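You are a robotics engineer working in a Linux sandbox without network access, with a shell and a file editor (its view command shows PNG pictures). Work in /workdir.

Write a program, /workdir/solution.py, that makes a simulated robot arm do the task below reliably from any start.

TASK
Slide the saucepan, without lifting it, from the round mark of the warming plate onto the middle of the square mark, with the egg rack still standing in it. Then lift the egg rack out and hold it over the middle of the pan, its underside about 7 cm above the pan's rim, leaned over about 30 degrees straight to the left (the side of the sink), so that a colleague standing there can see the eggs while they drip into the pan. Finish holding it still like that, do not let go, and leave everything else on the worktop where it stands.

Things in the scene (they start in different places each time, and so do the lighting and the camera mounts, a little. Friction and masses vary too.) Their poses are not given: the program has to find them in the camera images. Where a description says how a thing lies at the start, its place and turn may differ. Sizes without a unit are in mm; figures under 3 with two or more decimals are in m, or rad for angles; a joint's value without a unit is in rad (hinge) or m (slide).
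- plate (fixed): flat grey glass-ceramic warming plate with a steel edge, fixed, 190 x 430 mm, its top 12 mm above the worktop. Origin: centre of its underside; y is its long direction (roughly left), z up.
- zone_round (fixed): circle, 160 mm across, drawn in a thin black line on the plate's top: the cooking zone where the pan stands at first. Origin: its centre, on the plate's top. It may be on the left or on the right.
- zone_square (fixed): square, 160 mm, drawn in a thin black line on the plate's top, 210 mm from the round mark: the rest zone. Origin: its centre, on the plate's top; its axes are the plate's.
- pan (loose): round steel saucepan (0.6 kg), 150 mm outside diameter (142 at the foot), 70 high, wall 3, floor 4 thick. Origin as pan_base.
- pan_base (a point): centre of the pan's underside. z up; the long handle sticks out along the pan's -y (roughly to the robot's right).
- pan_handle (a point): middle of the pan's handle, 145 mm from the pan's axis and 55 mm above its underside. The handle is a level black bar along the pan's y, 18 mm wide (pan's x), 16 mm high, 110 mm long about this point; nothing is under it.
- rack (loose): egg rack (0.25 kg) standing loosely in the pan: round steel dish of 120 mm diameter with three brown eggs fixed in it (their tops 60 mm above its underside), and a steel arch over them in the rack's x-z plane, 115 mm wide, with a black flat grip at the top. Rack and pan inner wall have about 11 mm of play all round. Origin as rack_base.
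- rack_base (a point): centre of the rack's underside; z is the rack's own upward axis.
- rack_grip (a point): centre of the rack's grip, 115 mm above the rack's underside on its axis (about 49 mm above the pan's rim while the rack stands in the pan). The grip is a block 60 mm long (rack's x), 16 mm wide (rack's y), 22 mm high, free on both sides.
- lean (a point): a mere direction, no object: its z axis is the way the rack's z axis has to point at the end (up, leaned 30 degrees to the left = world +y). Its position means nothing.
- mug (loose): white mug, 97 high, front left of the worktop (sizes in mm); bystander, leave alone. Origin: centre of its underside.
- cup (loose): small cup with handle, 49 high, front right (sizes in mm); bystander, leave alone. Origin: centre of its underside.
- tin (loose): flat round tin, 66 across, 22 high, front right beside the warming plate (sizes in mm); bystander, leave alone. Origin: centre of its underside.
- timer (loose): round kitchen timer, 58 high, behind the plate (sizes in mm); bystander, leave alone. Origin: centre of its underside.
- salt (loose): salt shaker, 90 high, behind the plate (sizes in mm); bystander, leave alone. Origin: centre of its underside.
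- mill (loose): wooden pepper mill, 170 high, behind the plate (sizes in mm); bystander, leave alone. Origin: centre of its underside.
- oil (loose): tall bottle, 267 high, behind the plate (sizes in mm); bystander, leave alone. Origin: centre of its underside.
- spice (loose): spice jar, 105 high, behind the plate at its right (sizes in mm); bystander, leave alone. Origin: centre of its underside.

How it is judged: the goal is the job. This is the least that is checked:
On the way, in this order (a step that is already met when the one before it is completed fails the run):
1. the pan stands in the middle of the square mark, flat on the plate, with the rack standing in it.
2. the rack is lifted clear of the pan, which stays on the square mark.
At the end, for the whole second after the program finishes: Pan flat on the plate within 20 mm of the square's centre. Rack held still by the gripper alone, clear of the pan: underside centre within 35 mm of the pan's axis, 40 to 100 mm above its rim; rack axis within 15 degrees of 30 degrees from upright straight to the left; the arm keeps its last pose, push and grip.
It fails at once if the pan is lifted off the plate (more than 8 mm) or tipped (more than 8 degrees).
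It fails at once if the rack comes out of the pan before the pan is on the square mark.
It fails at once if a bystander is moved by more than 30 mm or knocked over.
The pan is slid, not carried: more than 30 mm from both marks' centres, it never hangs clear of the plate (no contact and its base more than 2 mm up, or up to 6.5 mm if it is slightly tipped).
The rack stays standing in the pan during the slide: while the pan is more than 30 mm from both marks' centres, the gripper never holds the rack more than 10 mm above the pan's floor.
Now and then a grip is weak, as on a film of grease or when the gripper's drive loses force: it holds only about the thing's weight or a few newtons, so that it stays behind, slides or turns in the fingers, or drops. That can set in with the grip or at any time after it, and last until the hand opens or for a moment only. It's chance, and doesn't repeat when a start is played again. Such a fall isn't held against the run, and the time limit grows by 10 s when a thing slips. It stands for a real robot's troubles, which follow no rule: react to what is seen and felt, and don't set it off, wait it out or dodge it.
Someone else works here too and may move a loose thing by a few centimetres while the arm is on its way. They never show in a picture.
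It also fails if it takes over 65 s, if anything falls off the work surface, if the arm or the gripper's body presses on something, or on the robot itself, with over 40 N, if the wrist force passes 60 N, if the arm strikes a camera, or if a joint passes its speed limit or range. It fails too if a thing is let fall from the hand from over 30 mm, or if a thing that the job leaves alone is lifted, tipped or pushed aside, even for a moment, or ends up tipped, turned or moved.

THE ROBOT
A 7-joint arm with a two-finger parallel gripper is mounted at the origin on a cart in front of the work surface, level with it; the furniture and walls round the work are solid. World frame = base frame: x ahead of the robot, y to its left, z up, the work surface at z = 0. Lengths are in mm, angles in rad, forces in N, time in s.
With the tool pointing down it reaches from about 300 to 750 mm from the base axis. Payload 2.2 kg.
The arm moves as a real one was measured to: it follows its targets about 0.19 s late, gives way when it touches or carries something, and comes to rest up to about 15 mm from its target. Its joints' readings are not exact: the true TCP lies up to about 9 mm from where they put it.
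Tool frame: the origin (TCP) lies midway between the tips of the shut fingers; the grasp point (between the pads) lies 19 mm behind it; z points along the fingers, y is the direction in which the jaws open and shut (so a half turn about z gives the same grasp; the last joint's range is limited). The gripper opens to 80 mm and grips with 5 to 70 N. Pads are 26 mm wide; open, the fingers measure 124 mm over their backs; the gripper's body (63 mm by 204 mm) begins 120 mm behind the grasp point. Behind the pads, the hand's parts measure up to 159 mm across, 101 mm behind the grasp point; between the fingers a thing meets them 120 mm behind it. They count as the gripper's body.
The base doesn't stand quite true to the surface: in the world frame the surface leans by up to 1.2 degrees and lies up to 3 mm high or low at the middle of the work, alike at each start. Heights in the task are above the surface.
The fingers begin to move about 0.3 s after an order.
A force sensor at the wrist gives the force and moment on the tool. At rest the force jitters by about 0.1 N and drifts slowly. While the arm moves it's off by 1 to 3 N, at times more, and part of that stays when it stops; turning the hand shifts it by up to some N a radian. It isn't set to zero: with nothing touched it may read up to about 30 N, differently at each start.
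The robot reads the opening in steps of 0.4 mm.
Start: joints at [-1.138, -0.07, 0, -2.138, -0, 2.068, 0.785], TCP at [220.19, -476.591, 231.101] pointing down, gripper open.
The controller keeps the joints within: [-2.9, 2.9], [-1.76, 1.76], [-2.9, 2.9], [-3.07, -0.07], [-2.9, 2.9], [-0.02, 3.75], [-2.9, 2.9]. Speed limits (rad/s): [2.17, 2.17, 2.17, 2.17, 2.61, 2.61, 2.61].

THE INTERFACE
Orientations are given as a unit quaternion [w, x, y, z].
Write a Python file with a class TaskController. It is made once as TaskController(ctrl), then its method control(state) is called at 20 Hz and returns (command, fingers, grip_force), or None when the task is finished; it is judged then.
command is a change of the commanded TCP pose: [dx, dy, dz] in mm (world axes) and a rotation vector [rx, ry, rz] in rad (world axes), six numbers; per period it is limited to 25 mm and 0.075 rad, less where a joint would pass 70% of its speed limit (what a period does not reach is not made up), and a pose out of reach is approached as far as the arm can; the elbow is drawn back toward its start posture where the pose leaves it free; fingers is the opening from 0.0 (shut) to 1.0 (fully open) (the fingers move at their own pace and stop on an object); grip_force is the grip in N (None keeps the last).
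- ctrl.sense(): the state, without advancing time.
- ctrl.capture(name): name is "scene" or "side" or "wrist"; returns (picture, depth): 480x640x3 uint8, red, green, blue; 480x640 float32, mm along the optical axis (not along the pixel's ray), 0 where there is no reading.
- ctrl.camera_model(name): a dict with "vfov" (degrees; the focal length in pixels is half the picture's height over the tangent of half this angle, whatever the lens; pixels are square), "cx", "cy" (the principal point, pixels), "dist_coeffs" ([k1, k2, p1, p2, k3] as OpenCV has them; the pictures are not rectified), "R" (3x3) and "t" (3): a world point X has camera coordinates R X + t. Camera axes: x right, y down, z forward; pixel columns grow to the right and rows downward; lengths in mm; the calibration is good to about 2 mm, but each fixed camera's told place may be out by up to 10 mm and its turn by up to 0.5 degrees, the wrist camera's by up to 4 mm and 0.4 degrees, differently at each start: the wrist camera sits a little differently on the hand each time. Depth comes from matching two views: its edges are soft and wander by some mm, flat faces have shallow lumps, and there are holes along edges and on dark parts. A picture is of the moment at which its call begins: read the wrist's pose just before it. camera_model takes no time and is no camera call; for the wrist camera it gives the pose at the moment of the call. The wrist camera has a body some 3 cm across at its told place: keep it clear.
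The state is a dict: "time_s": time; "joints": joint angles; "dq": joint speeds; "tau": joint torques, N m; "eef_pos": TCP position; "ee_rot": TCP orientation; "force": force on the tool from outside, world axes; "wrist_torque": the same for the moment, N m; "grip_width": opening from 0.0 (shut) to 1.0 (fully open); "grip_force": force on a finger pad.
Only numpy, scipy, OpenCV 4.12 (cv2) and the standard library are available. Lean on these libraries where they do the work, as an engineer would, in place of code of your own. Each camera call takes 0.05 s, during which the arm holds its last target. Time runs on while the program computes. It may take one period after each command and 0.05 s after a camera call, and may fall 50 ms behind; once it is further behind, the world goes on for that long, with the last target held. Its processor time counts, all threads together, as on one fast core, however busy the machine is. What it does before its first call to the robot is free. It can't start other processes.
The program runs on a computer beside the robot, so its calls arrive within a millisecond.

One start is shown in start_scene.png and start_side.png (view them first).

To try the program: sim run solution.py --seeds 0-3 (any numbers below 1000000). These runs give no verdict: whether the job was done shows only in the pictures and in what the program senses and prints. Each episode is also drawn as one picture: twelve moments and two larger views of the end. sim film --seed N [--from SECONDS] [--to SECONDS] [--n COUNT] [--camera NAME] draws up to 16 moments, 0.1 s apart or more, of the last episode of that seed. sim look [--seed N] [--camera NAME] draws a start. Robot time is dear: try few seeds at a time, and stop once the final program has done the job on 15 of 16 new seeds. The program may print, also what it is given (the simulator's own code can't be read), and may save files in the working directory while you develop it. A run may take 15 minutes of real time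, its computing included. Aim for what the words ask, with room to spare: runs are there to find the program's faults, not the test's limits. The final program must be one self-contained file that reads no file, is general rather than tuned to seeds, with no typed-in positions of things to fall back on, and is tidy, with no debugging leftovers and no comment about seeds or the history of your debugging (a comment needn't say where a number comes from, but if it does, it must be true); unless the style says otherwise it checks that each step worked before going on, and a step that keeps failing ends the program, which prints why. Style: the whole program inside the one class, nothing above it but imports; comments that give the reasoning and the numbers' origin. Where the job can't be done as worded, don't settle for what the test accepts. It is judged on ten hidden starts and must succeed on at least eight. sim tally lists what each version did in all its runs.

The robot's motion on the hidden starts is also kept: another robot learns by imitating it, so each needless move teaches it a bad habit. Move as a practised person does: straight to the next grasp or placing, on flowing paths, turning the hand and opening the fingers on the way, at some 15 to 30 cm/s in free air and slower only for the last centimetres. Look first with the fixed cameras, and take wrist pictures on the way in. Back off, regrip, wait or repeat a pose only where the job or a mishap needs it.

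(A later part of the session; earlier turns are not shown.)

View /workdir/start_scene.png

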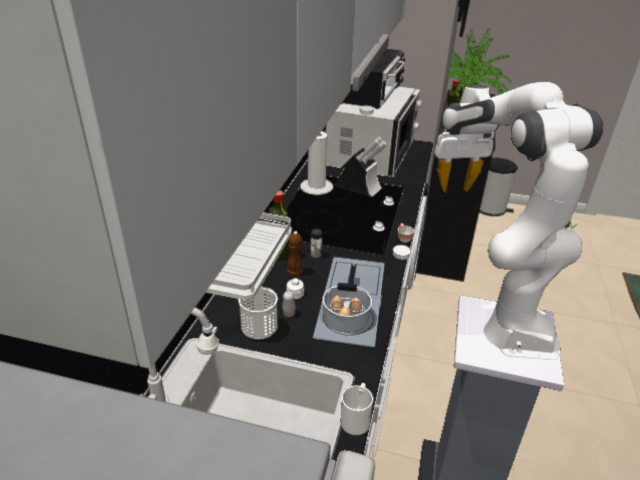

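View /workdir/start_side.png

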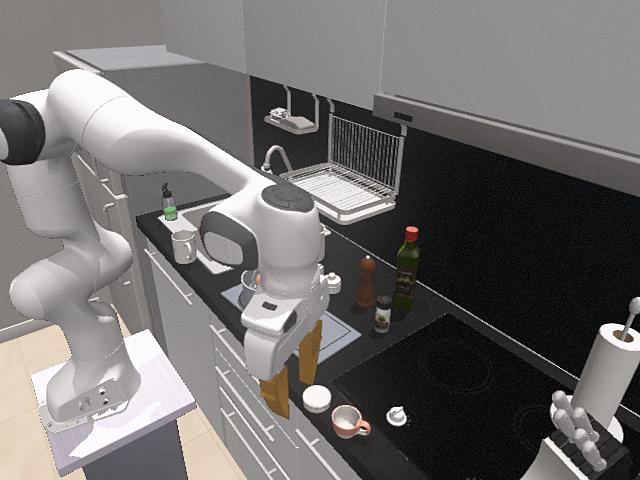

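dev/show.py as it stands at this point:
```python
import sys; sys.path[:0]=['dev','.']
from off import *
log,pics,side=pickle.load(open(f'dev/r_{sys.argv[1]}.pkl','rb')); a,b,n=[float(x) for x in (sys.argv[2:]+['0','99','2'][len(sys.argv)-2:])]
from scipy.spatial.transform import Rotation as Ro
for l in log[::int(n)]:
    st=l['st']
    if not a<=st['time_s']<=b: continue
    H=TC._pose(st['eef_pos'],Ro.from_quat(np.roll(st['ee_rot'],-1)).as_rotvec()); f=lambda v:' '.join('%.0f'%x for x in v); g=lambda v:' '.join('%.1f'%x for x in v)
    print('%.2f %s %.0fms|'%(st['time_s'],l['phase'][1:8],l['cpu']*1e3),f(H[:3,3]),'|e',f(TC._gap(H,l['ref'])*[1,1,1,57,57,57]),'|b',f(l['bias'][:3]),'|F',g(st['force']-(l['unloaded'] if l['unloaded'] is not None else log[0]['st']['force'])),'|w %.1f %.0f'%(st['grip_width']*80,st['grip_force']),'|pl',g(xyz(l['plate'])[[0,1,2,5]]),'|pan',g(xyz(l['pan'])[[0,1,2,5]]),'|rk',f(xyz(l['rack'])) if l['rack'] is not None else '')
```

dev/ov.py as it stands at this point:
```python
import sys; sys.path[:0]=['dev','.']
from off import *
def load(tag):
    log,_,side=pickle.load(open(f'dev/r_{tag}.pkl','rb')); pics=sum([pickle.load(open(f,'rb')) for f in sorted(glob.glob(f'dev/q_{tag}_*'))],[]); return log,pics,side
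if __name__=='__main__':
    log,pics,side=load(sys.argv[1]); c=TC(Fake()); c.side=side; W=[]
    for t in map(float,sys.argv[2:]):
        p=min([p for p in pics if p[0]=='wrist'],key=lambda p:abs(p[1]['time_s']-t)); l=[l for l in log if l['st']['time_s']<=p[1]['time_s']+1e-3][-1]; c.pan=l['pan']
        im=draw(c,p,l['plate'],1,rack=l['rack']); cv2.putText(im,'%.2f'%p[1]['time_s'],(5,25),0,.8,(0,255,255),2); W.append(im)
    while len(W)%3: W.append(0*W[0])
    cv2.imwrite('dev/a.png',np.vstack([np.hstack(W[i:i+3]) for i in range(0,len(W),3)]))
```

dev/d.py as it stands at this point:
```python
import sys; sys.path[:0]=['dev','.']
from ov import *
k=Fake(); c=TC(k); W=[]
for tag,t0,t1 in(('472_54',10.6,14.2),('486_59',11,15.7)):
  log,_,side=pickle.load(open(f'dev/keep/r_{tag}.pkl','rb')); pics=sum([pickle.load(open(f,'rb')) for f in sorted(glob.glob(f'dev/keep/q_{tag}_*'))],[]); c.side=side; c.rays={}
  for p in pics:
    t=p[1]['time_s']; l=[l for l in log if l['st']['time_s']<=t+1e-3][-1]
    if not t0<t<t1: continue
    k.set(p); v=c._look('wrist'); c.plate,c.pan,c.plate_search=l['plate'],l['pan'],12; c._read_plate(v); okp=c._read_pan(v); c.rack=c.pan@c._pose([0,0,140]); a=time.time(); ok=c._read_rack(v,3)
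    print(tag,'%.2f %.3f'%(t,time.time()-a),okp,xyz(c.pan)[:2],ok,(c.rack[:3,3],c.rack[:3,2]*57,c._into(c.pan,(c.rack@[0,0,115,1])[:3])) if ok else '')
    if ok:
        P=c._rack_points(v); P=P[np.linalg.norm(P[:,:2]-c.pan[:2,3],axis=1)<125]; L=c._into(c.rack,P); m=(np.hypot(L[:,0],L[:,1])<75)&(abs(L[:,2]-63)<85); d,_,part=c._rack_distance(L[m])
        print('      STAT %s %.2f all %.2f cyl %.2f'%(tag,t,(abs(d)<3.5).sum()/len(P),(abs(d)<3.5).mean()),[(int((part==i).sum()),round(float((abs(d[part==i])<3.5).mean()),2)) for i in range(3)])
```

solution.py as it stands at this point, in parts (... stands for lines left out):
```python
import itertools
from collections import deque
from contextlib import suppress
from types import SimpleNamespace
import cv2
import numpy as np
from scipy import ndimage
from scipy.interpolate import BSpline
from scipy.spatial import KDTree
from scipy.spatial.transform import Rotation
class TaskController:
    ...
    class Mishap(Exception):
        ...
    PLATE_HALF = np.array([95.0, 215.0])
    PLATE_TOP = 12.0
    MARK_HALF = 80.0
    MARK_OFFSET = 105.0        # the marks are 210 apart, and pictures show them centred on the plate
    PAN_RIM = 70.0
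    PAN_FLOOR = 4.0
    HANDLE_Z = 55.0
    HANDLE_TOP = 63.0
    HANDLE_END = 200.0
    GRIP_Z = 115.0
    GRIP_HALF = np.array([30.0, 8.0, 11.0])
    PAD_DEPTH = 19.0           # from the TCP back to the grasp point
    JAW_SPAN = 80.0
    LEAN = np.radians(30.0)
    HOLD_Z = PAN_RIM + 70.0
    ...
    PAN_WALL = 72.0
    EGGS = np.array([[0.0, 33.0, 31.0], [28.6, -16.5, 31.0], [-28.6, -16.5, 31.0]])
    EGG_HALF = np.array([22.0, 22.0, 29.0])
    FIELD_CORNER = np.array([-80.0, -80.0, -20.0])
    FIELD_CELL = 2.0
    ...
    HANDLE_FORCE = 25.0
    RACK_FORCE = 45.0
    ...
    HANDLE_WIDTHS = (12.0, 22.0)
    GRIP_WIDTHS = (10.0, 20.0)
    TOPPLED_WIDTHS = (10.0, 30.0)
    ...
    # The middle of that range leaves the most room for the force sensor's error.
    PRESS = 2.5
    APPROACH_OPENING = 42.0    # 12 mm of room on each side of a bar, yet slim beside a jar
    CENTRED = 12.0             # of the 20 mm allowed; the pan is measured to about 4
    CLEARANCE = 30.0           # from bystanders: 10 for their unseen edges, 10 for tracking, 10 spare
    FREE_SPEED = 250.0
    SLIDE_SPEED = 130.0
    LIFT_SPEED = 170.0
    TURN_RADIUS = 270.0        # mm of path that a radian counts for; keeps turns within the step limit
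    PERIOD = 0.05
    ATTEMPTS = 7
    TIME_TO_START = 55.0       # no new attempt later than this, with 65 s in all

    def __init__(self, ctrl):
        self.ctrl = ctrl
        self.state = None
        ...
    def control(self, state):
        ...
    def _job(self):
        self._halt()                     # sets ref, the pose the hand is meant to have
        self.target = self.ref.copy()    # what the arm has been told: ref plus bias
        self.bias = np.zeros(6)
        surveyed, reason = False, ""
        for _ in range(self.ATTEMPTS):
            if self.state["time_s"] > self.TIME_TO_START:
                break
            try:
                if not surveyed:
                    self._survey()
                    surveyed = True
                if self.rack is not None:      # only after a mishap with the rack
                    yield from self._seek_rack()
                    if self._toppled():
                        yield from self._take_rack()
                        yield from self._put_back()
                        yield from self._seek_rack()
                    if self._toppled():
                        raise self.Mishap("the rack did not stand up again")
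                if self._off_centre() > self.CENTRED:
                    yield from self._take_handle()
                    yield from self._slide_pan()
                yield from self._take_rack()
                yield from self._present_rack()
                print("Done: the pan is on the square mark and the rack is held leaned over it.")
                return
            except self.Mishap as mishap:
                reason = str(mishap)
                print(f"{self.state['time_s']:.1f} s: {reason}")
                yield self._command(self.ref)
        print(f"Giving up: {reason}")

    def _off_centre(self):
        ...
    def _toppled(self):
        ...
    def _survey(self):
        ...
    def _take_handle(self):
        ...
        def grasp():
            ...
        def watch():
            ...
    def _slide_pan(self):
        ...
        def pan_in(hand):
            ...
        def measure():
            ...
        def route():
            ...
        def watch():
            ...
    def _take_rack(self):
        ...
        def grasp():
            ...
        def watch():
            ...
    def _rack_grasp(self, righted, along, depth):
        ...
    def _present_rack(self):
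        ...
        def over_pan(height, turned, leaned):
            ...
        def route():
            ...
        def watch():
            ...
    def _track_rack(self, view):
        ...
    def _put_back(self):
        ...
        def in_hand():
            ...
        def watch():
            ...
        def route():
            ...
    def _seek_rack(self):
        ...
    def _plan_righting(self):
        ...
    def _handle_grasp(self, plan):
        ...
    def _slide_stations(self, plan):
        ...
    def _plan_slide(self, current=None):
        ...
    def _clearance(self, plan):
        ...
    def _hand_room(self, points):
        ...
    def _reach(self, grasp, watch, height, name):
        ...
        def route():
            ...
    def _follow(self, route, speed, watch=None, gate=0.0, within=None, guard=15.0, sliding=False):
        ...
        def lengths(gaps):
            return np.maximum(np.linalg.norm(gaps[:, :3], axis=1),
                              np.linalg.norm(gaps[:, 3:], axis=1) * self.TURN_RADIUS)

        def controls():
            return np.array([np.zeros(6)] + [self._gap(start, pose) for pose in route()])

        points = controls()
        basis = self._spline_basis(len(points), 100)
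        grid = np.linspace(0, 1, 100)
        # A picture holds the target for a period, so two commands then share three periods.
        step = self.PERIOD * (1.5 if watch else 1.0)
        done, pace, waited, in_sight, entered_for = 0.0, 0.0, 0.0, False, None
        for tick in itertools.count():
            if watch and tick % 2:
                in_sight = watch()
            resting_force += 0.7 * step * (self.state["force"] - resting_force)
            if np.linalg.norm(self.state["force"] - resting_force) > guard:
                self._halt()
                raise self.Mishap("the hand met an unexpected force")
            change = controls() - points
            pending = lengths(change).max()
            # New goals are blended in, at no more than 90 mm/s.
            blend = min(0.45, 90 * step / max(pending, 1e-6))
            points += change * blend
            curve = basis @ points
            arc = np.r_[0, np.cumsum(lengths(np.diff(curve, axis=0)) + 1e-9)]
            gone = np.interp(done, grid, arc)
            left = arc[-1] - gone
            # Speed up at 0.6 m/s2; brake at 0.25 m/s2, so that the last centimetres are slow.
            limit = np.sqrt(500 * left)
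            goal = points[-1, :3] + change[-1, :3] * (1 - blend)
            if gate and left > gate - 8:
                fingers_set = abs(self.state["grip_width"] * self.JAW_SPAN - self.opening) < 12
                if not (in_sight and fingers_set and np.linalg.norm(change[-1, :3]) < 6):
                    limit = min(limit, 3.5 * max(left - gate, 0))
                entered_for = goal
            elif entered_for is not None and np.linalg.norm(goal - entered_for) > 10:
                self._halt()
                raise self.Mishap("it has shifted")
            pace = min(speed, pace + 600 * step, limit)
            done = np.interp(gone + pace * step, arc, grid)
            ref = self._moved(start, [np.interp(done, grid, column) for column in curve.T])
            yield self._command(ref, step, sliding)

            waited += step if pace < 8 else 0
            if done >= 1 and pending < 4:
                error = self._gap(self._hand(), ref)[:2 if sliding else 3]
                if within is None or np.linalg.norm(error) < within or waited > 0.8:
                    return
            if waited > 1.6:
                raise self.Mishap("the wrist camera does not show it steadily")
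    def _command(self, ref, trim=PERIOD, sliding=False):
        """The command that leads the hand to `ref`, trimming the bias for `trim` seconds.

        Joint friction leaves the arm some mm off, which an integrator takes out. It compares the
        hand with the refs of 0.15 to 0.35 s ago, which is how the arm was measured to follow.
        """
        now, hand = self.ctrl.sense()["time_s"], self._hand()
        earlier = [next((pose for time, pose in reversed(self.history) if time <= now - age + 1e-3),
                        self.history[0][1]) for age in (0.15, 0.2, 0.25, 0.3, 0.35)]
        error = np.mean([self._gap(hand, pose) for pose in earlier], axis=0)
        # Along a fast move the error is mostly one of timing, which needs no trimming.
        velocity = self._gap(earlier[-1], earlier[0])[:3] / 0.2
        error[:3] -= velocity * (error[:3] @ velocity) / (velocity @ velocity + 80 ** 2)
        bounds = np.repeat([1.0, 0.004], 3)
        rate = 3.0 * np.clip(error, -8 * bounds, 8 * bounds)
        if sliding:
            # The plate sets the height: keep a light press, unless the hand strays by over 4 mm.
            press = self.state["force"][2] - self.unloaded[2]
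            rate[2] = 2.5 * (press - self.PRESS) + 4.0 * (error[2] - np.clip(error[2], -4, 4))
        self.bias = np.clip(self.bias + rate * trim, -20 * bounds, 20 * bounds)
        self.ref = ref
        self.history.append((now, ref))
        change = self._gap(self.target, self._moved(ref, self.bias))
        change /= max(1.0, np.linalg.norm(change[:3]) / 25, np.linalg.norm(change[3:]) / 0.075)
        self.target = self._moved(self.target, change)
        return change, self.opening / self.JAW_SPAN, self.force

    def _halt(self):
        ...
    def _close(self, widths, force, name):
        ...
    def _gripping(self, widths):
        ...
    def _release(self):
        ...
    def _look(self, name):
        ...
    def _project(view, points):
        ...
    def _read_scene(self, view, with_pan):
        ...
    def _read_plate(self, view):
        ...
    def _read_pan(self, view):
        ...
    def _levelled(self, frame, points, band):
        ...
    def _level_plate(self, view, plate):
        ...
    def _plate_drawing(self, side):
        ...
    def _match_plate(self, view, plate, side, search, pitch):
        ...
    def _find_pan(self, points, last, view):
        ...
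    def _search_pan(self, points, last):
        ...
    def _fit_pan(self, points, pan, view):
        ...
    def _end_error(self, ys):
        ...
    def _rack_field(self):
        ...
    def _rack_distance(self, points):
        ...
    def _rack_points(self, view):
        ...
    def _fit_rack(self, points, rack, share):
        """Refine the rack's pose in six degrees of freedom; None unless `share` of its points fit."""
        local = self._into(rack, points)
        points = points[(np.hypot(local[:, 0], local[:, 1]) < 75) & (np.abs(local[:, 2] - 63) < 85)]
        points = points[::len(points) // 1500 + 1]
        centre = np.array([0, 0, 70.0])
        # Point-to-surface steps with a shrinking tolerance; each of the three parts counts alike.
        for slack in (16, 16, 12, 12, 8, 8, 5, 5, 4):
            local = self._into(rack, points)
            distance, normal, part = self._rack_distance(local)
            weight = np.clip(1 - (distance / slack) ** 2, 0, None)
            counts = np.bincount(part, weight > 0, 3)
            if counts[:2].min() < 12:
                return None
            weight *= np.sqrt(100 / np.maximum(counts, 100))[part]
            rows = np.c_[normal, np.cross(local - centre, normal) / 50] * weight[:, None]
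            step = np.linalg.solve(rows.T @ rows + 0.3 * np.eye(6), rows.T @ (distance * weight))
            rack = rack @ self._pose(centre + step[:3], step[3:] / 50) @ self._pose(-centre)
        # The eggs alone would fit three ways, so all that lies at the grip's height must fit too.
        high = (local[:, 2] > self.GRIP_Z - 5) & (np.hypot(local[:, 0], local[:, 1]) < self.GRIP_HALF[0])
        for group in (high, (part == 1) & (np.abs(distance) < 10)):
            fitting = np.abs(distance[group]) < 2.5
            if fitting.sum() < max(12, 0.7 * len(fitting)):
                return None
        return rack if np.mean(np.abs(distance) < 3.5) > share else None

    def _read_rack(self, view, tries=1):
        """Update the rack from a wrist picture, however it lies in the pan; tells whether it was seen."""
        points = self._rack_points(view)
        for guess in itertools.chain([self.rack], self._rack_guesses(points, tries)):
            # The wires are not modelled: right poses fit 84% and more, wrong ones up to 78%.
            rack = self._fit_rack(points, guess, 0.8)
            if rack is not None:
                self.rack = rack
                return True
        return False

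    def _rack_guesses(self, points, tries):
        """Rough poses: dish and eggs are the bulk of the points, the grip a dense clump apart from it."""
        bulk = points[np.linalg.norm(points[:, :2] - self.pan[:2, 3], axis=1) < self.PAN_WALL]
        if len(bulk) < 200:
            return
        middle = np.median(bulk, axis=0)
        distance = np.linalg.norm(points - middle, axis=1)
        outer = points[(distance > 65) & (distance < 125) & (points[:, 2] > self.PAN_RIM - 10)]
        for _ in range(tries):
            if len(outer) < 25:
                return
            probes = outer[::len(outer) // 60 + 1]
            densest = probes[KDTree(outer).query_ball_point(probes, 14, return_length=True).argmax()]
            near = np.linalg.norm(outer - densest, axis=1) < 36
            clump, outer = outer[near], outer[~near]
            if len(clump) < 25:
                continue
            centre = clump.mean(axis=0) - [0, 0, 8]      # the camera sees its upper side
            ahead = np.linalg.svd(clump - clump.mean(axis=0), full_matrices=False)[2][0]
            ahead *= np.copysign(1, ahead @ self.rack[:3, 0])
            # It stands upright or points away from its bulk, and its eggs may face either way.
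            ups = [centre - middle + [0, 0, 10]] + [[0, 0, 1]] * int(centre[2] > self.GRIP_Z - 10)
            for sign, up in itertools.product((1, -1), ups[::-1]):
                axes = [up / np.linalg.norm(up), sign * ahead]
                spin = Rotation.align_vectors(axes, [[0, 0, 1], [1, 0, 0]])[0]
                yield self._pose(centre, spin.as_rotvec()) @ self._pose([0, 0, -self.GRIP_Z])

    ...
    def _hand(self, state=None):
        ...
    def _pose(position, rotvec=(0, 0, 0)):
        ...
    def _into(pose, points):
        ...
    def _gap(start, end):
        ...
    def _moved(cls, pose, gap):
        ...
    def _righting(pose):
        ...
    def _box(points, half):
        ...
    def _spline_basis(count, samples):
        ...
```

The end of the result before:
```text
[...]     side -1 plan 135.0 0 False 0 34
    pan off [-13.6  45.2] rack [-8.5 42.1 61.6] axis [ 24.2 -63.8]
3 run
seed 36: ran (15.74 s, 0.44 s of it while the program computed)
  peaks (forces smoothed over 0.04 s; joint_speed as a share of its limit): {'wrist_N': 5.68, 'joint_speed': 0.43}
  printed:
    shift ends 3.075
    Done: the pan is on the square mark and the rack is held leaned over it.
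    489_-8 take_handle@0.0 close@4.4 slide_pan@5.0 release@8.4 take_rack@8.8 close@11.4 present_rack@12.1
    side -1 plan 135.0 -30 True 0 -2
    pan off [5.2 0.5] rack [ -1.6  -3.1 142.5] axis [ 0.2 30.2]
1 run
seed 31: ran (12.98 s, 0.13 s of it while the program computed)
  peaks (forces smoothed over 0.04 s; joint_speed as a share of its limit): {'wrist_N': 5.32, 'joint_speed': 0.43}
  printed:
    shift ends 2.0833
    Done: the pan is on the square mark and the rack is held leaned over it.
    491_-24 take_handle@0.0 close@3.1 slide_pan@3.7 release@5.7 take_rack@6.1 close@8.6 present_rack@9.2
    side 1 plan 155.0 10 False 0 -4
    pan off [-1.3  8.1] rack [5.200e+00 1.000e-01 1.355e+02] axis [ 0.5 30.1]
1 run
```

```bash
cd /workdir; python3 dev/show.py 518_-62 11 22 4 | cut -c1-175; python3 dev/ov.py 518_-62 11.9 12.9 14.0 14.6 15.2 15.6 17.5 19 20.5
```

View /workdir/dev/a.png

```text
11.11 present 2ms| 524 -132 238 |e 6 2 2 -2 -0 -0 |b -7 -4 12 |F 0.7 0.3 1.0 |w 18.8 0 |pl 526.6 -76.9 14.7 1.6 |pan 4.1 -101.5 -0.4 4.3 |rk -3 -95 123 -2 -21 -1
11.41 release 1ms| 524 -130 242 |e 6 1 -2 0 0 0 |b -7 -4 12 |F 0.6 -0.3 0.6 |w 12.9 0 |pl 527.7 -76.7 15.3 1.7 |pan 4.1 -101.5 -0.4 4.3 |rk -12 -85 57 -16 50 21
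11.61 release 2ms| 523 -131 242 |e 6 1 -2 0 0 0 |b -7 -4 12 |F 0.7 -0.1 0.7 |w 3.5 0 |pl 527.7 -76.7 15.3 1.7 |pan 4.1 -101.5 -0.4 4.3 |rk -12 -85 57 -16 50 21
11.81 release 1ms| 523 -131 242 |e 6 1 -2 0 0 0 |b -7 -4 12 |F 0.6 -0.1 0.5 |w 21.6 0 |pl 527.7 -76.7 15.3 1.7 |pan 4.1 -101.5 -0.4 4.3 |rk -12 -85 57 -16 50 21
12.06  3ms| 523 -131 242 |e 3 0 -6 2 0 0 |b -4 -4 10 |F 0.8 0.1 0.4 |w 41.5 0 |pl 528.0 -76.7 15.4 1.8 |pan 1.6 -102.2 -0.9 4.3 |rk -12 -85 57 -16 50 21
12.26  6ms| 522 -134 242 |e -7 2 -17 9 1 1 |b -0 -2 8 |F 1.1 0.1 0.7 |w 41.9 0 |pl 528.0 -76.7 15.4 1.8 |pan 1.6 -102.2 -0.9 4.3 |rk -12 -85 57 -16 50 21
12.46  5ms| 516 -133 231 |e -15 -0 -20 12 -1 1 |b 2 -0 6 |F 1.2 0.6 0.7 |w 41.9 0 |pl 528.0 -76.7 15.4 1.8 |pan 1.6 -102.2 -0.9 4.3 |rk -12 -85 57 -16 50 21
12.66  5ms| 507 -136 215 |e -16 0 -15 9 -1 1 |b 2 1 6 |F -0.1 -0.4 -0.3 |w 41.9 0 |pl 528.0 -76.7 15.4 1.8 |pan 1.6 -102.2 -0.9 4.3 |rk -12 -85 57 -16 50 21
12.86  3ms| 496 -139 204 |e -12 3 -10 6 -1 0 |b 0 3 6 |F 0.3 -0.5 0.1 |w 41.9 0 |pl 528.0 -76.7 15.4 1.8 |pan 1.6 -102.2 -0.9 4.3 |rk -12 -85 57 -16 50 21
13.06  5ms| 486 -138 196 |e -5 1 -6 3 -0 -0 |b -0 5 5 |F 0.2 -1.1 -0.3 |w 41.9 0 |pl 528.0 -76.7 15.4 1.8 |pan 1.6 -102.2 -0.9 4.3 |rk -12 -85 57 -16 50 21
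13.31  5ms| 481 -135 192 |e -0 -16 -2 1 0 -0 |b -0 4 4 |F 0.5 -0.1 -0.3 |w 41.9 0 |pl 522.2 -76.2 12.9 1.6 |pan 1.5 -102.9 -0.4 4.2 |rk -12 -85 57 -16 50 21
13.51  3ms| 479 -143 192 |e 1 -39 -2 0 0 -0 |b 1 3 3 |F 1.4 1.4 -0.3 |w 41.9 0 |pl 522.2 -76.2 12.9 1.6 |pan 1.5 -102.9 -0.4 4.2 |rk -12 -85 57 -16 50 21
13.71  5ms| 472 -172 193 |e 7 -33 -3 0 1 -0 |b 4 3 2 |F 0.5 -0.6 -0.4 |w 41.9 0 |pl 522.2 -76.2 12.9 1.6 |pan 1.5 -102.9 -0.4 4.2 |rk -12 -85 57 -16 50 21
13.91  3ms| 473 -199 193 |e 6 -17 -3 0 1 0 |b 9 2 0 |F -0.4 -0.7 -0.4 |w 41.9 0 |pl 522.2 -76.2 12.9 1.6 |pan 1.5 -102.9 -0.4 4.2 |rk -12 -85 57 -16 50 21
14.26 take_ra 5ms| 484 -215 187 |e 3 -10 -4 4 1 2 |b 8 0 0 |F 0.6 -0.4 -0.2 |w 41.9 0 |pl 521.4 -76.1 11.2 1.5 |pan 1.2 -104.8 -0.8 4.3 |rk 2 -96 61 -19 53 20
14.56 take_ra 3ms| 490 -221 182 |e 25 -29 -22 11 2 6 |b 5 -4 1 |F -0.7 0.4 0.5 |w 47.4 0 |pl 521.1 -76.3 10.9 1.4 |pan 1.5 -104.6 -0.6 4.4 |rk 2 -95 61 -19 53 20
14.86 take_ra 5ms| 507 -250 167 |e 43 -33 -25 15 2 8 |b 6 -3 -1 |F 0.5 -1.5 -0.2 |w 48.1 0 |pl 519.1 -76.8 9.6 1.4 |pan 1.7 -104.4 -0.5 4.4 |rk 2 -95 60 -19 53 20
15.16 take_ra 5ms| 529 -270 152 |e 39 -22 -34 15 2 8 |b 12 -1 -5 |F 0.8 -0.4 -0.3 |w 48.1 0 |pl 518.1 -77.7 8.6 1.5 |pan 2.3 -104.5 -0.6 4.2 |rk 1 -94 60 -19 53 19
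15.46 take_ra 10ms| 544 -270 125 |e 15 -3 -33 11 1 5 |b 19 -8 -8 |F 1.6 -1.7 -1.0 |w 48.1 0 |pl 517.7 -77.5 8.2 1.5 |pan 2.7 -104.7 -0.7 4.4 |rk 1 -94 60 -18 53 19
15.71 close 3ms| 544 -256 103 |e 14 -13 -16 9 -0 3 |b 20 -14 -14 |F 0.4 -3.0 10.1 |w 48.1 6 |pl 517.8 -77.2 8.3 1.5 |pan 2.7 -105.2 -1.1 4.7 |rk 1 -94 61 -18 53 19
15.91 close 1ms| 545 -256 104 |e 13 -13 -17 9 -0 3 |b 20 -18 -19 |F 1.6 -1.0 5.6 |w 48.1 3 |pl 517.8 -77.2 8.3 1.5 |pan 2.7 -105.2 -1.1 4.7 |rk 1 -94 61 -18 53 19
16.11 close 2ms| 545 -259 101 |e 12 -9 -14 9 0 4 |b 20 -20 -20 |F -0.3 -0.8 0.4 |w 37.3 3 |pl 517.8 -77.2 8.3 1.5 |pan 2.7 -105.2 -1.1 4.7 |rk 1 -94 61 -18 53 19
16.31 close 3ms| 545 -262 97 |e 13 -6 -10 9 0 4 |b 20 -20 -20 |F -0.7 -0.6 -2.0 |w 17.4 2 |pl 517.8 -77.2 8.3 1.5 |pan 2.7 -105.2 -1.1 4.7 |rk 1 -94 61 -18 53 19
16.51 close 4ms| 545 -262 92 |e 13 -7 -5 8 0 4 |b 20 -20 -20 |F -0.4 -0.8 -2.3 |w 1.0 2 |pl 517.8 -77.2 8.3 1.5 |pan 2.7 -105.2 -1.1 4.7 |rk 1 -94 61 -18 53 19
16.71 close 4ms| 545 -262 92 |e 13 -7 -6 8 0 3 |b 20 -20 -20 |F -0.5 -0.3 -3.0 |w 0.3 1 |pl 517.8 -77.2 8.3 1.5 |pan 2.7 -105.2 -1.1 4.7 |rk 1 -94 61 -18 53 19
16.91 release 3ms| 545 -262 93 |e 13 -7 -6 8 0 3 |b 20 -20 -20 |F -0.6 -0.3 -2.9 |w 0.3 1 |pl 517.8 -77.2 8.3 1.5 |pan 2.7 -105.2 -1.1 4.7 |rk 1 -94 61 -18 53 19
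17.11 release 4ms| 545 -262 93 |e 13 -7 -6 8 0 3 |b 20 -20 -20 |F -0.5 -0.2 -2.8 |w 0.3 1 |pl 517.8 -77.2 8.3 1.5 |pan 2.7 -105.2 -1.1 4.7 |rk 1 -94 61 -18 53 19
17.31 release 3ms| 546 -260 94 |e 11 -8 -7 8 1 3 |b 20 -20 -20 |F -2.5 2.2 4.1 |w 11.2 4 |pl 517.8 -77.2 8.3 1.5 |pan 2.7 -105.2 -1.1 4.7 |rk 1 -94 61 -18 53 19
17.56  7ms| 550 -259 97 |e 9 -11 -6 8 1 3 |b 20 -20 -20 |F -1.8 1.7 3.2 |w 35.9 4 |pl 517.7 -76.7 7.7 1.6 |pan 0.9 -111.1 -7.0 8.9 |rk 1 -94 61 -18 53 19
17.76  6ms| 550 -262 99 |e 1 -2 14 4 0 1 |b 20 -20 -20 |F -1.0 1.4 1.1 |w 41.9 3 |pl 517.7 -76.7 7.7 1.6 |pan 0.9 -111.1 -7.0 8.9 |rk 1 -94 61 -18 53 19
17.96  3ms| 552 -265 106 |e -19 30 31 -2 -2 -2 |b 20 -20 -20 |F 0.2 -0.8 -5.9 |w 41.9 0 |pl 517.7 -76.7 7.7 1.6 |pan 0.9 -111.1 -7.0 8.9 |rk 1 -94 61 -18 53 19
18.16  5ms| 551 -251 122 |e -38 47 33 -4 -2 -3 |b 18 -20 -19 |F -0.8 -0.1 -6.5 |w 41.9 0 |pl 517.7 -76.7 7.7 1.6 |pan 0.9 -111.1 -7.0 8.9 |rk 1 -94 61 -18 53 19
18.36  3ms| 541 -216 157 |e -44 37 12 -1 -2 -3 |b 14 -20 -20 |F 0.2 1.2 -3.5 |w 41.9 0 |pl 517.7 -76.7 7.7 1.6 |pan 0.9 -111.1 -7.0 8.9 |rk 1 -94 61 -18 53 19
18.56  2ms| 505 -179 168 |e -20 19 9 1 -3 -2 |b 9 -20 -20 |F -1.4 1.5 -3.2 |w 41.9 0 |pl 517.7 -76.7 7.7 1.6 |pan 0.9 -111.1 -7.0 8.9 |rk 1 -94 61 -18 53 19
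18.76  3ms| 477 -157 173 |e 1 10 10 3 -2 -0 |b 11 -20 -18 |F -1.8 1.4 -4.0 |w 41.9 0 |pl 517.7 -76.7 7.7 1.6 |pan 0.9 -111.1 -7.0 8.9 |rk 1 -94 61 -18 53 19
18.96 take_ra 161ms| 464 -145 179 |e 13 -2 4 6 -1 2 |b 16 -20 -15 |F -1.3 1.4 -3.8 |w 41.9 0 |pl 522.5 -75.6 13.1 1.5 |pan -2.3 -106.1 -0.7 8.9 |rk 0 -93 62 -23 52 24
19.36 take_ra 7ms| 463 -143 185 |e 35 -32 -15 15 2 8 |b 20 -20 -15 |F -2.1 2.3 -3.7 |w 41.9 0 |pl 522.7 -75.7 13.3 1.5 |pan -2.4 -105.7 -0.5 8.9 |rk 0 -93 62 -23 52 24
19.66 take_ra 7ms| 481 -171 177 |e 51 -52 -25 20 5 11 |b 20 -17 -16 |F -2.3 2.1 -4.3 |w 48.1 0 |pl 521.9 -75.7 12.5 1.5 |pan -2.3 -106.1 -0.6 8.9 |rk -0 -94 61 -23 51 25
19.96 take_ra 9ms| 507 -212 160 |e 63 -65 -19 23 4 14 |b 20 -12 -19 |F -0.9 0.7 -3.7 |w 48.1 0 |pl 520.2 -76.3 10.7 1.5 |pan -1.9 -106.7 -0.4 9.0 |rk -0 -94 61 -23 51 25
20.26 take_ra 5ms| 532 -238 148 |e 42 -40 -39 21 2 11 |b 20 -11 -18 |F -0.1 0.5 -3.8 |w 48.1 0 |pl 519.0 -77.1 9.5 1.4 |pan -1.0 -106.8 -0.5 9.1 |rk -0 -93 61 -23 51 25
20.56 take_ra 7ms| 534 -238 114 |e 31 -26 -25 18 1 9 |b 20 -18 -20 |F -0.2 -1.2 -2.2 |w 48.1 3 |pl 519.1 -76.8 9.0 1.5 |pan -1.2 -107.6 -0.6 9.1 |rk -2 -93 61 -23 51 24
20.86 take_ra 185ms| 532 -233 102 |e 1 -1 5 0 0 0 |b 20 -20 -20 |F -0.3 -1.5 1.1 |w 48.1 4 |pl 518.7 -75.7 8.9 1.6 |pan -0.9 -108.2 -0.6 9.1 |rk -11 -78 71 -24 52 24
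21.26 take_ra 6ms| 529 -225 107 |e 13 -17 19 15 2 6 |b 20 -20 -18 |F 0.1 -2.9 -6.0 |w 48.1 1 |pl 519.1 -75.0 9.3 1.4 |pan -1.3 -106.2 -0.6 9.3 |rk -11 -76 66 -24 52 24
21.61 take_ra 80ms| 518 -208 138 |e 7 -1 -12 1 -0 1 |b 20 -19 -20 |F -1.6 0.3 -4.4 |w 48.1 0 |pl 519.7 -76.3 10.1 1.5 |pan -2.3 -103.1 -0.6 9.5 |rk -17 -66 61 -19 53 20
21.91 take_ra 81ms| 515 -201 128 |e 30 -34 4 19 1 6 |b 20 -19 -20 |F -0.0 -0.9 -1.0 |w 48.1 3 |pl 520.6 -75.4 10.7 1.5 |pan -2.3 -103.4 -0.7 9.5 |rk -16 -65 61 -19 53 19
```

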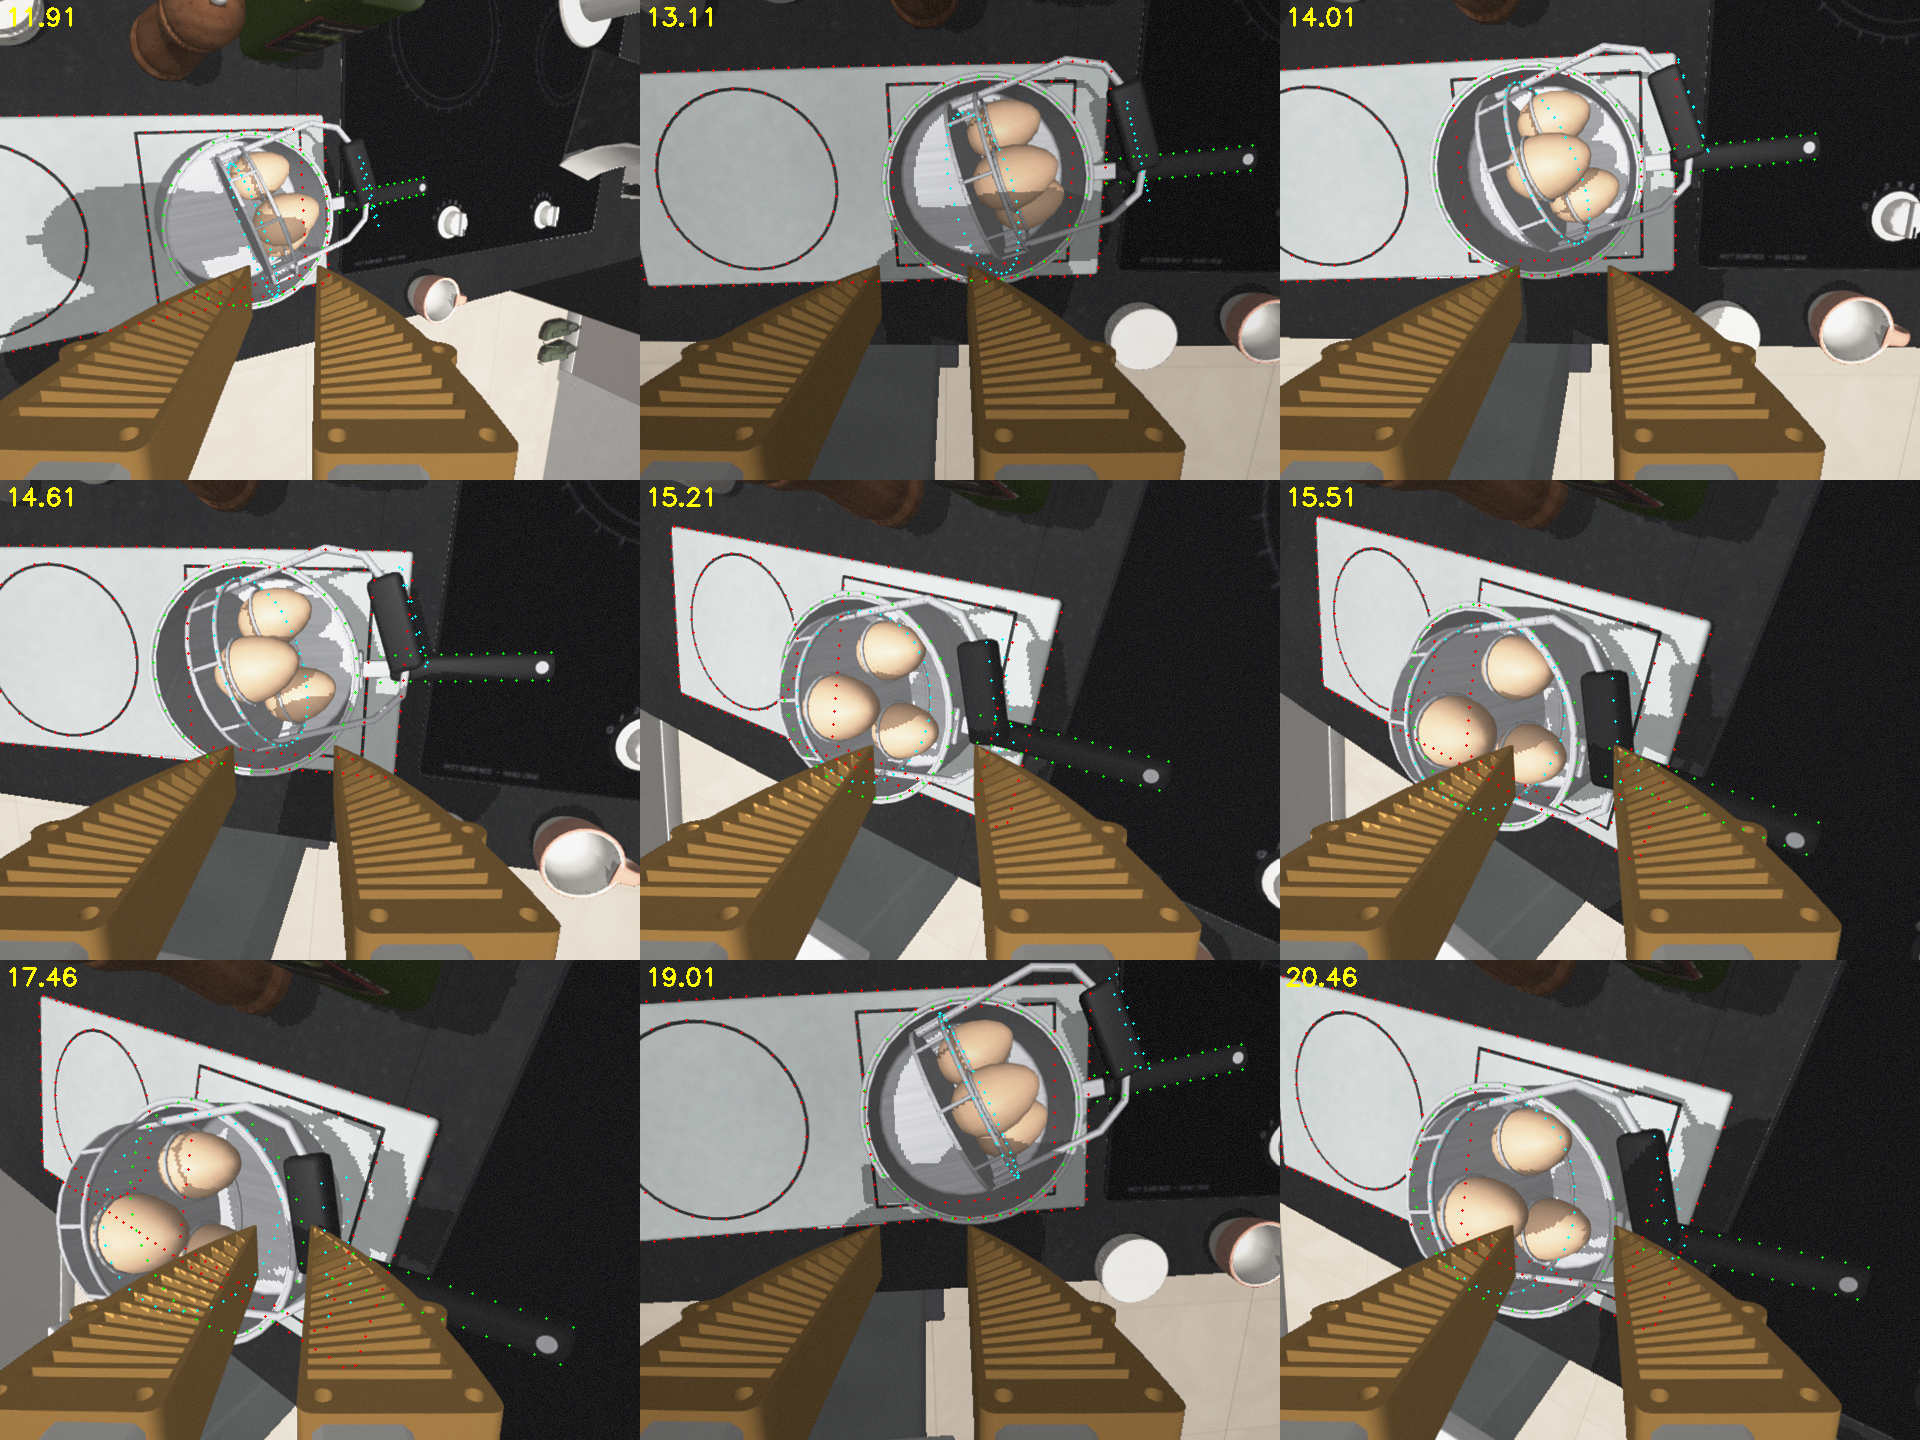

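```bash
cd /workdir; cp dev/?_518_-62* dev/keep/; python3 - <<'E'
exec(open('dev/ed.py').read())
rep("    TURN_RADIUS = 270.0        # mm of path that a radian counts for; keeps turns within the step limit\n","""    # The mm of path that a radian about x, y and z counts for. This keeps turns within the
    # controller's step limits; tilting swings the whole wrist and needs more joint speed.
    TURN_RADII = np.array([420.0, 420.0, 280.0])
""")
rep("np.linalg.norm(gaps[:, 3:], axis=1) * self.TURN_RADIUS)","np.linalg.norm(gaps[:, 3:] * self.TURN_RADII, axis=1))")
rep("LIFT_SPEED = 170.0","LIFT_SPEED = 190.0")
rep("""                if not (in_sight and fingers_set and np.linalg.norm(change[-1, :3]) < 6):""","""                on_course = lengths(np.array([change[-1], self.error / 2])).max() < 7
                if not (in_sight and fingers_set and on_course):""")
rep("""        self.bias = np.clip(self.bias + rate * trim, -20 * bounds, 20 * bounds)
        self.ref = ref
""","""        self.bias = np.clip(self.bias + rate * trim, -50 * bounds, 50 * bounds)
        self.ref, self.error = ref, error
""")
rep("        self.bias = np.zeros(6)\n","        self.bias, self.error = np.zeros(6), np.zeros(6)\n")
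rep("if waited > 1.6:","if waited > 2.0:")
rep('raise self.Mishap("the wrist camera does not show it steadily")','raise self.Mishap("the hand cannot be lined up with it")')
rep("        return rack if np.mean(np.abs(distance) < 3.5) > share else None","        # From below, the dish's floor shows 3 mm under its modelled top.\n        return rack if np.mean(np.abs(distance + (part == 2)) < 3.5) > share else None")
save()
E
cat > dev/d.py <<'E'
import sys; sys.path[:0]=['dev','.']
from ov import *
k=Fake(); c=TC(k); W=[]
for tag,t0,t1 in(('518_-62',11.5,20.4),('472_54',11.3,14.2),('486_59',11.3,11.6)):
  log,_,side=pickle.load(open(f'dev/keep/r_{tag}.pkl','rb')); pics=sum([pickle.load(open(f,'rb')) for f in sorted(glob.glob(f'dev/keep/q_{tag}_*'))],[]); c.side=side; c.rays={}
  for p in pics:
    t=p[1]['time_s']; l=[l for l in log if l['st']['time_s']<=t+1e-3][-1]
    if not t0<t<t1: continue
    k.set(p); v=c._look('wrist'); c.plate,c.pan,c.plate_search=l['plate'],l['pan'],12; c._read_plate(v); okp=c._read_pan(v); c.rack=c.pan@c._pose([0,0,140]); P=c._rack_points(v); o=[]
    for g in c._rack_guesses(P,3):
        r=c._fit_rack(P,g,0)
        if r is None: o.append('-'); continue
        L=c._into(r,P); m=(np.hypot(L[:,0],L[:,1])<75)&(abs(L[:,2]-63)<85); d,_,part=c._rack_distance(L[m]); o.append('%s %.2f'%(r[:3,3].round(),(abs(d+(part==2))<3.5).mean()))
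    print(tag,'%.2f'%t,*o)
E
python3 dev/d.py
```

```text
518_-62 11.91 - - - - - -
518_-62 13.11 - - - -
518_-62 14.01 [  2. -96.  61.] 0.85 - - - - -
518_-62 14.06 [  2. -96.  61.] 0.86 - - - - -
518_-62 14.16 [  2. -96.  61.] 0.87 - - - - -
518_-62 14.31 [  2. -96.  61.] 0.86 - - -
518_-62 14.46 [  2. -95.  61.] 0.86 - - - - -
518_-62 14.61 [  2. -96.  61.] 0.87 - - - - -
518_-62 14.76 [  2. -95.  60.] 0.86 - [  1. -96.  61.] 0.85 - - -
518_-62 14.91 [  2. -94.  60.] 0.88 - - - - -
518_-62 15.06 [  1. -94.  60.] 0.87 - - -
518_-62 15.21 [  1. -94.  61.] 0.87 - - -
518_-62 15.36 [  1. -94.  60.] 0.87 - - - - -
518_-62 15.51 [  1. -94.  61.] 0.85 - - - [  1. -93.  61.] 0.85 -
518_-62 17.46 [ -6. -84.  78.] 0.69 - - - - -
518_-62 18.96 - - - - - -
518_-62 19.01 - - - - - -
518_-62 19.11 - - - - - -
518_-62 19.26 - - - - - -
518_-62 19.41 - - - - - -
518_-62 19.56 [  1. -93.  61.] 0.84 - - - - -
518_-62 19.71 - - - - - -
518_-62 19.86 [ -0. -94.  61.] 0.85 - - - - -
518_-62 20.01 [ -0. -93.  61.] 0.87 - [ -1. -93.  61.] 0.87 - - -
518_-62 20.16 [ -1. -93.  60.] 0.87 - [ -1. -93.  60.] 0.86 - - -
518_-62 20.31 [ -1. -92.  61.] 0.88 - - - - -
472_54 11.35 - -
472_54 11.50 - -
472_54 11.65 - -
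472_54 11.80 [ 12. 135.  61.] 0.85 -
472_54 11.95 - - - -
472_54 12.10 [ 11. 135.  62.] 0.87 -
472_54 12.25 - [ 43. 125.  83.] 0.78 - -
472_54 12.40 [ 12. 136.  61.] 0.86 - [ 12. 134.  61.] 0.81 - - -
472_54 12.90 [ 15. 139.  60.] 0.87 - - - - -
472_54 13.05 [ 16. 141.  60.] 0.83 - - - - -
472_54 13.20 - - - - - -
472_54 13.35 - [ 39. 128.  82.] 0.72 - - - -
472_54 13.50 - - - -
472_54 13.65 - - - -
472_54 13.80 - -
486_59 11.45 [  19. -142.    9.] 0.64 - [  -9. -114.   19.] 0.61 -
486_59 11.50 [  12. -145.   12.] 0.65 [  4. -80.  41.] 0.90 [ -10. -117.   20.] 0.57 [ 39. -71.  49.] 0.75
```

```bash
cd /workdir; cat > dev/d2.py <<'E'
import sys; sys.path[:0]=['dev','.']
from ov import *
k=Fake(); c=TC(k); tag='518_-62'
log,_,side=pickle.load(open(f'dev/keep/r_{tag}.pkl','rb')); pics=sum([pickle.load(open(f,'rb')) for f in sorted(glob.glob(f'dev/keep/q_{tag}_*'))],[]); c.side=side
at=lambda t:[l for l in log if l['st']['time_s']<=t+1e-3][-1]
for t,tr in((11.91,14.3),(13.11,14.3),(19.01,19.6),(19.26,19.6)):
    p=min(pics,key=lambda p:abs(p[1]['time_s']-t)); l=at(t); k.set(p); v=c._look('wrist'); c.plate,c.pan,c.plate_search=l['plate'],l['pan'],12; c._read_plate(v); c._read_pan(v); c.rack=T=at(tr)['rack']; P=c._rack_points(v)
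    r=c._fit_rack(P,T,0); print(t,r is not None); r=T if r is None else r
    L=c._into(r,P); m=(np.hypot(L[:,0],L[:,1])<75)&(abs(L[:,2]-63)<85); d,_,part=c._rack_distance(L[m]); print('  ',(abs(d+(part==2))<3.5).mean(),(abs(d[(part==1)&(abs(d)<10)])<2.5).mean(),np.bincount(part))
    for g in list(c._rack_guesses(P,1)): print('   guess',c._gap(T,g)*[1,1,1,57,57,57])
E
python3 dev/d2.py
```

```text
11.91 True
   0.8442367601246106 0.863961813842482 [157 447  38]
   guess [ 7.1  7.3 43.3 20.7  8.7 -2.6]
   guess [   7.1    7.3   43.3   56.8 -168.    -0.5]
13.11 True
   0.8339324227174695 0.7322335025380711 [361 853 177]
   guess [ 2.1  5.2 40.2 18.4  9.2 -0.9]
   guess [   2.1    5.2   40.2   59.4 -166.3    2.7]
19.01 True
   0.8356598984771574 0.7918015102481122 [ 431 1004  141]
   guess [ 1.7  5.3 40.2 17.2 11.5  1.9]
   guess [   1.7    5.3   40.2   76.5 -158.7    2.1]
19.26 True
   0.8403593642017968 0.7363013698630136 [406 939 102]
   guess [ 0.1  4.2 42.7 18.1 12.6  2.6]
   guess [   0.1    4.2   42.7   77.4 -157.7    0.1]
```

```bash
cd /workdir; python3 - <<'E'
exec(open('dev/ed.py').read())
rep("""        middle = np.median(bulk, axis=0)
""","""        # On its side it shows its upper half only, but its axis is then a dish's radius above the floor.
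        middle = np.minimum(np.median(bulk, axis=0), [np.inf, np.inf, self.PAN_FLOOR + 60])
""")
rep("ups = [centre - middle + [0, 0, 10]]","ups = [centre - middle]")
rep("""        for group in (high, (part == 1) & (np.abs(distance) < 10)):
            fitting = np.abs(distance[group]) < 2.5
            if fitting.sum() < max(12, 0.7 * len(fitting)):
                return None
""","""        if np.sum(np.abs(distance[high]) < 2.5) < max(12, 0.7 * high.sum()):
            return None
""")
rep("right poses fit 84% and more, wrong ones up to 78%.","right poses were seen to fit over 80%, wrong ones less.")
save()
E
python3 dev/d.py | cut -c1-150
```

```text
518_-62 11.91 [  2. -95.  61.] 0.84 [   5. -101.   65.] 0.36
518_-62 13.11 [  2. -95.  62.] 0.84 [  2. -94.  65.] 0.44 [ -19. -104.   64.] 0.46 [ -26. -111.   63.] 0.28
518_-62 14.01 [  1. -96.  61.] 0.85 [  1. -95.  65.] 0.51 [  3. -95.  61.] 0.84 [  7. -92.  65.] 0.47
518_-62 14.06 [  2. -96.  61.] 0.86 [ -2. -95.  65.] 0.52 [  2. -95.  61.] 0.85 [  8. -92.  66.] 0.49
518_-62 14.16 [  1. -96.  61.] 0.87 [  2. -94.  65.] 0.51 [  1. -96.  61.] 0.87 [ -3. -95.  66.] 0.51 [ -25. -110.   63.] 0.25 [ -30. -118.   69.] 0.3
518_-62 14.31 [  2. -96.  61.] 0.86 [  2. -95.  65.] 0.51 [ -9. -96.  61.] 0.55 [ -18. -103.   66.] 0.28
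518_-62 14.46 [  2. -95.  61.] 0.86 [  4. -93.  65.] 0.53 [ -22. -104.   66.] 0.26 [ -25. -108.   66.] 0.35 [  3. -93.  61.] 0.77 [ 15. -90.  66.] 0.3
518_-62 14.61 [  2. -96.  61.] 0.87 [  3. -94.  65.] 0.53 [  1. -96.  61.] 0.87 [ -3. -95.  66.] 0.48 [ -23. -106.   64.] 0.25 [ -19. -106.   63.] 0.3
518_-62 14.76 [  2. -95.  60.] 0.86 [  3. -94.  64.] 0.54 [  1. -95.  61.] 0.85 [  1. -97.  64.] 0.39 [ -24. -107.   66.] 0.35 [ -25. -110.   60.] 0.2
518_-62 14.91 [  2. -94.  60.] 0.88 [  4. -93.  65.] 0.55 [  1. -95.  61.] 0.87 [  0. -96.  64.] 0.46 [  16. -103.    3.] 0.18 [  16. -132.   10.] 0.4
518_-62 15.06 [  1. -94.  60.] 0.87 [  4. -92.  65.] 0.55 - - - [  50. -143.   32.] 0.24 [ -22. -104.   65.] 0.35 [ -21. -104.   62.] 0.26
518_-62 15.21 [  1. -94.  61.] 0.87 [  4. -92.  64.] 0.55 [ 24. -90.  51.] 0.40 [ 40. -92.  51.] 0.37 - [  20. -134.    8.] 0.39 - [  48. -142.   30.]
518_-62 15.36 [  1. -94.  60.] 0.87 [  6. -92.  64.] 0.54 - [  16. -133.    9.] 0.44 - [  42. -143.   32.] 0.25 [ -12. -103.   60.] 0.44 [ -13. -106. 
518_-62 15.51 [  1. -94.  61.] 0.85 [  6. -92.  64.] 0.54 - - - - - [  42. -140.   23.] 0.25
518_-62 17.46 [ -5. -83.  77.] 0.69 [ 15. -75.  63.] 0.35 - - - - - -
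518_-62 18.96 [ -0. -94.  62.] 0.85 [ -0. -93.  65.] 0.44 [ -1. -94.  62.] 0.85 [  0. -96.  65.] 0.41 [ -27. -114.   61.] 0.28 [ -20. -105.   63.] 0.4
518_-62 19.01 [  0. -93.  62.] 0.83 [  1. -94.  65.] 0.43 [ -1. -94.  61.] 0.83 [  1. -95.  66.] 0.41 [ -27. -116.   61.] 0.28 [ -19. -106.   63.] 0.4
518_-62 19.11 [ -0. -93.  63.] 0.83 [  2. -97.  66.] 0.42 [ -0. -93.  63.] 0.81 [  1. -97.  66.] 0.40 [ -27. -114.   62.] 0.28 [ -20. -106.   63.] 0.4
518_-62 19.26 [  0. -93.  62.] 0.84 [  2. -97.  66.] 0.39 [  0. -93.  62.] 0.82 [  1. -98.  66.] 0.40 [ -26. -114.   63.] 0.27 [ -20. -106.   63.] 0.4
518_-62 19.41 [ -0. -94.  62.] 0.83 [  0. -95.  65.] 0.43 [  1. -93.  61.] 0.81 [ -1. -95.  66.] 0.41 [ -27. -116.   61.] 0.27 [ -21. -106.   63.] 0.4
518_-62 19.56 [ -0. -94.  61.] 0.84 [  2. -91.  66.] 0.50 [ -1. -94.  61.] 0.84 [ -5. -94.  67.] 0.49 [ -28. -111.   64.] 0.25 [ -26. -108.   66.] 0.3
518_-62 19.71 [ -0. -94.  61.] 0.86 [  1. -92.  65.] 0.51 [ -0. -94.  61.] 0.85 [ -4. -93.  65.] 0.50 [ -26. -109.   64.] 0.26 [ -25. -107.   65.] 0.3
518_-62 19.86 [ -0. -94.  61.] 0.85 [  0. -92.  65.] 0.53 [ -8. -94.  60.] 0.59 [ -18. -100.   67.] 0.29 [ 36. -87.  64.] 0.28 [ 35. -86.  59.] 0.27
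518_-62 20.01 [ -0. -93.  61.] 0.87 [  0. -92.  64.] 0.54 [ -1. -92.  61.] 0.86 [  2. -91.  63.] 0.38 [ -17. -102.   62.] 0.40 [ -17. -100.   68.] 0.2
518_-62 20.16 [ -1. -93.  60.] 0.87 [  2. -91.  64.] 0.54 [ -1. -93.  60.] 0.86 [ -3. -92.  64.] 0.49 [ -16. -105.   62.] 0.39 [ -17. -107.   64.] 0.2
518_-62 20.31 [ -1. -92.  61.] 0.88 [  0. -91.  64.] 0.55 [ -9. -98.  61.] 0.50 [ -13. -103.   64.] 0.32 - -
472_54 11.35 [ 10. 137.  62.] 0.85 [ 24. 132.  62.] 0.57
472_54 11.50 [ 12. 136.  62.] 0.83 [ 15. 133.  64.] 0.44
472_54 11.65 [ 11. 136.  62.] 0.83 [  9. 128.  66.] 0.41
472_54 11.80 [ 12. 135.  61.] 0.85 [ 11. 130.  65.] 0.41
472_54 11.95 [ 12. 135.  63.] 0.85 [ 15. 133.  64.] 0.45
472_54 12.10 [ 11. 135.  62.] 0.87 [ 17. 133.  65.] 0.51
472_54 12.25 [ 11. 135.  62.] 0.86 [ 17. 133.  65.] 0.52
472_54 12.40 [ 12. 136.  61.] 0.86 [ 21. 132.  63.] 0.55 [  8. 136.  61.] 0.73 [ -0. 139.  79.] 0.39
472_54 12.90 [ 15. 139.  61.] 0.87 [ 23. 135.  62.] 0.48 [  5. 142.  61.] 0.63 [ -5. 143.  69.] 0.32 - -
472_54 13.05 [ 16. 142.  60.] 0.85 [ 24. 138.  62.] 0.45 [  4. 145.  60.] 0.57 [ -4. 146.  69.] 0.30 - [53. 87. 81.] 0.31
472_54 13.20 [ 14. 143.  60.] 0.85 [ 25. 140.  65.] 0.46 [  2. 147.  60.] 0.57 [-10. 148.  66.] 0.29 [57. 94. 68.] 0.25 [53. 90. 82.] 0.31
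472_54 13.35 [ 11. 137.  62.] 0.84 [ 18. 134.  63.] 0.38 [51. 84. 65.] 0.22 - [ -0. 142.  63.] 0.63 [ -6. 139.  71.] 0.32
472_54 13.50 [ 12. 136.  62.] 0.82 [ 10. 131.  66.] 0.38 [53. 79. 66.] 0.25 [48. 76. 78.] 0.24
472_54 13.65 [ 10. 136.  64.] 0.82 [  8. 132.  66.] 0.40
472_54 13.80 [ 11. 139.  62.] 0.84 [ 15. 138.  66.] 0.45
486_59 11.45 [  19. -142.    9.] 0.64 [  4. -78.  46.] 0.88 [  -9. -114.   19.] 0.61 -
486_59 11.50 [  12. -145.   12.] 0.65 [  4. -80.  41.] 0.90 [ -10. -117.   20.] 0.57 [ 39. -71.  49.] 0.75
```

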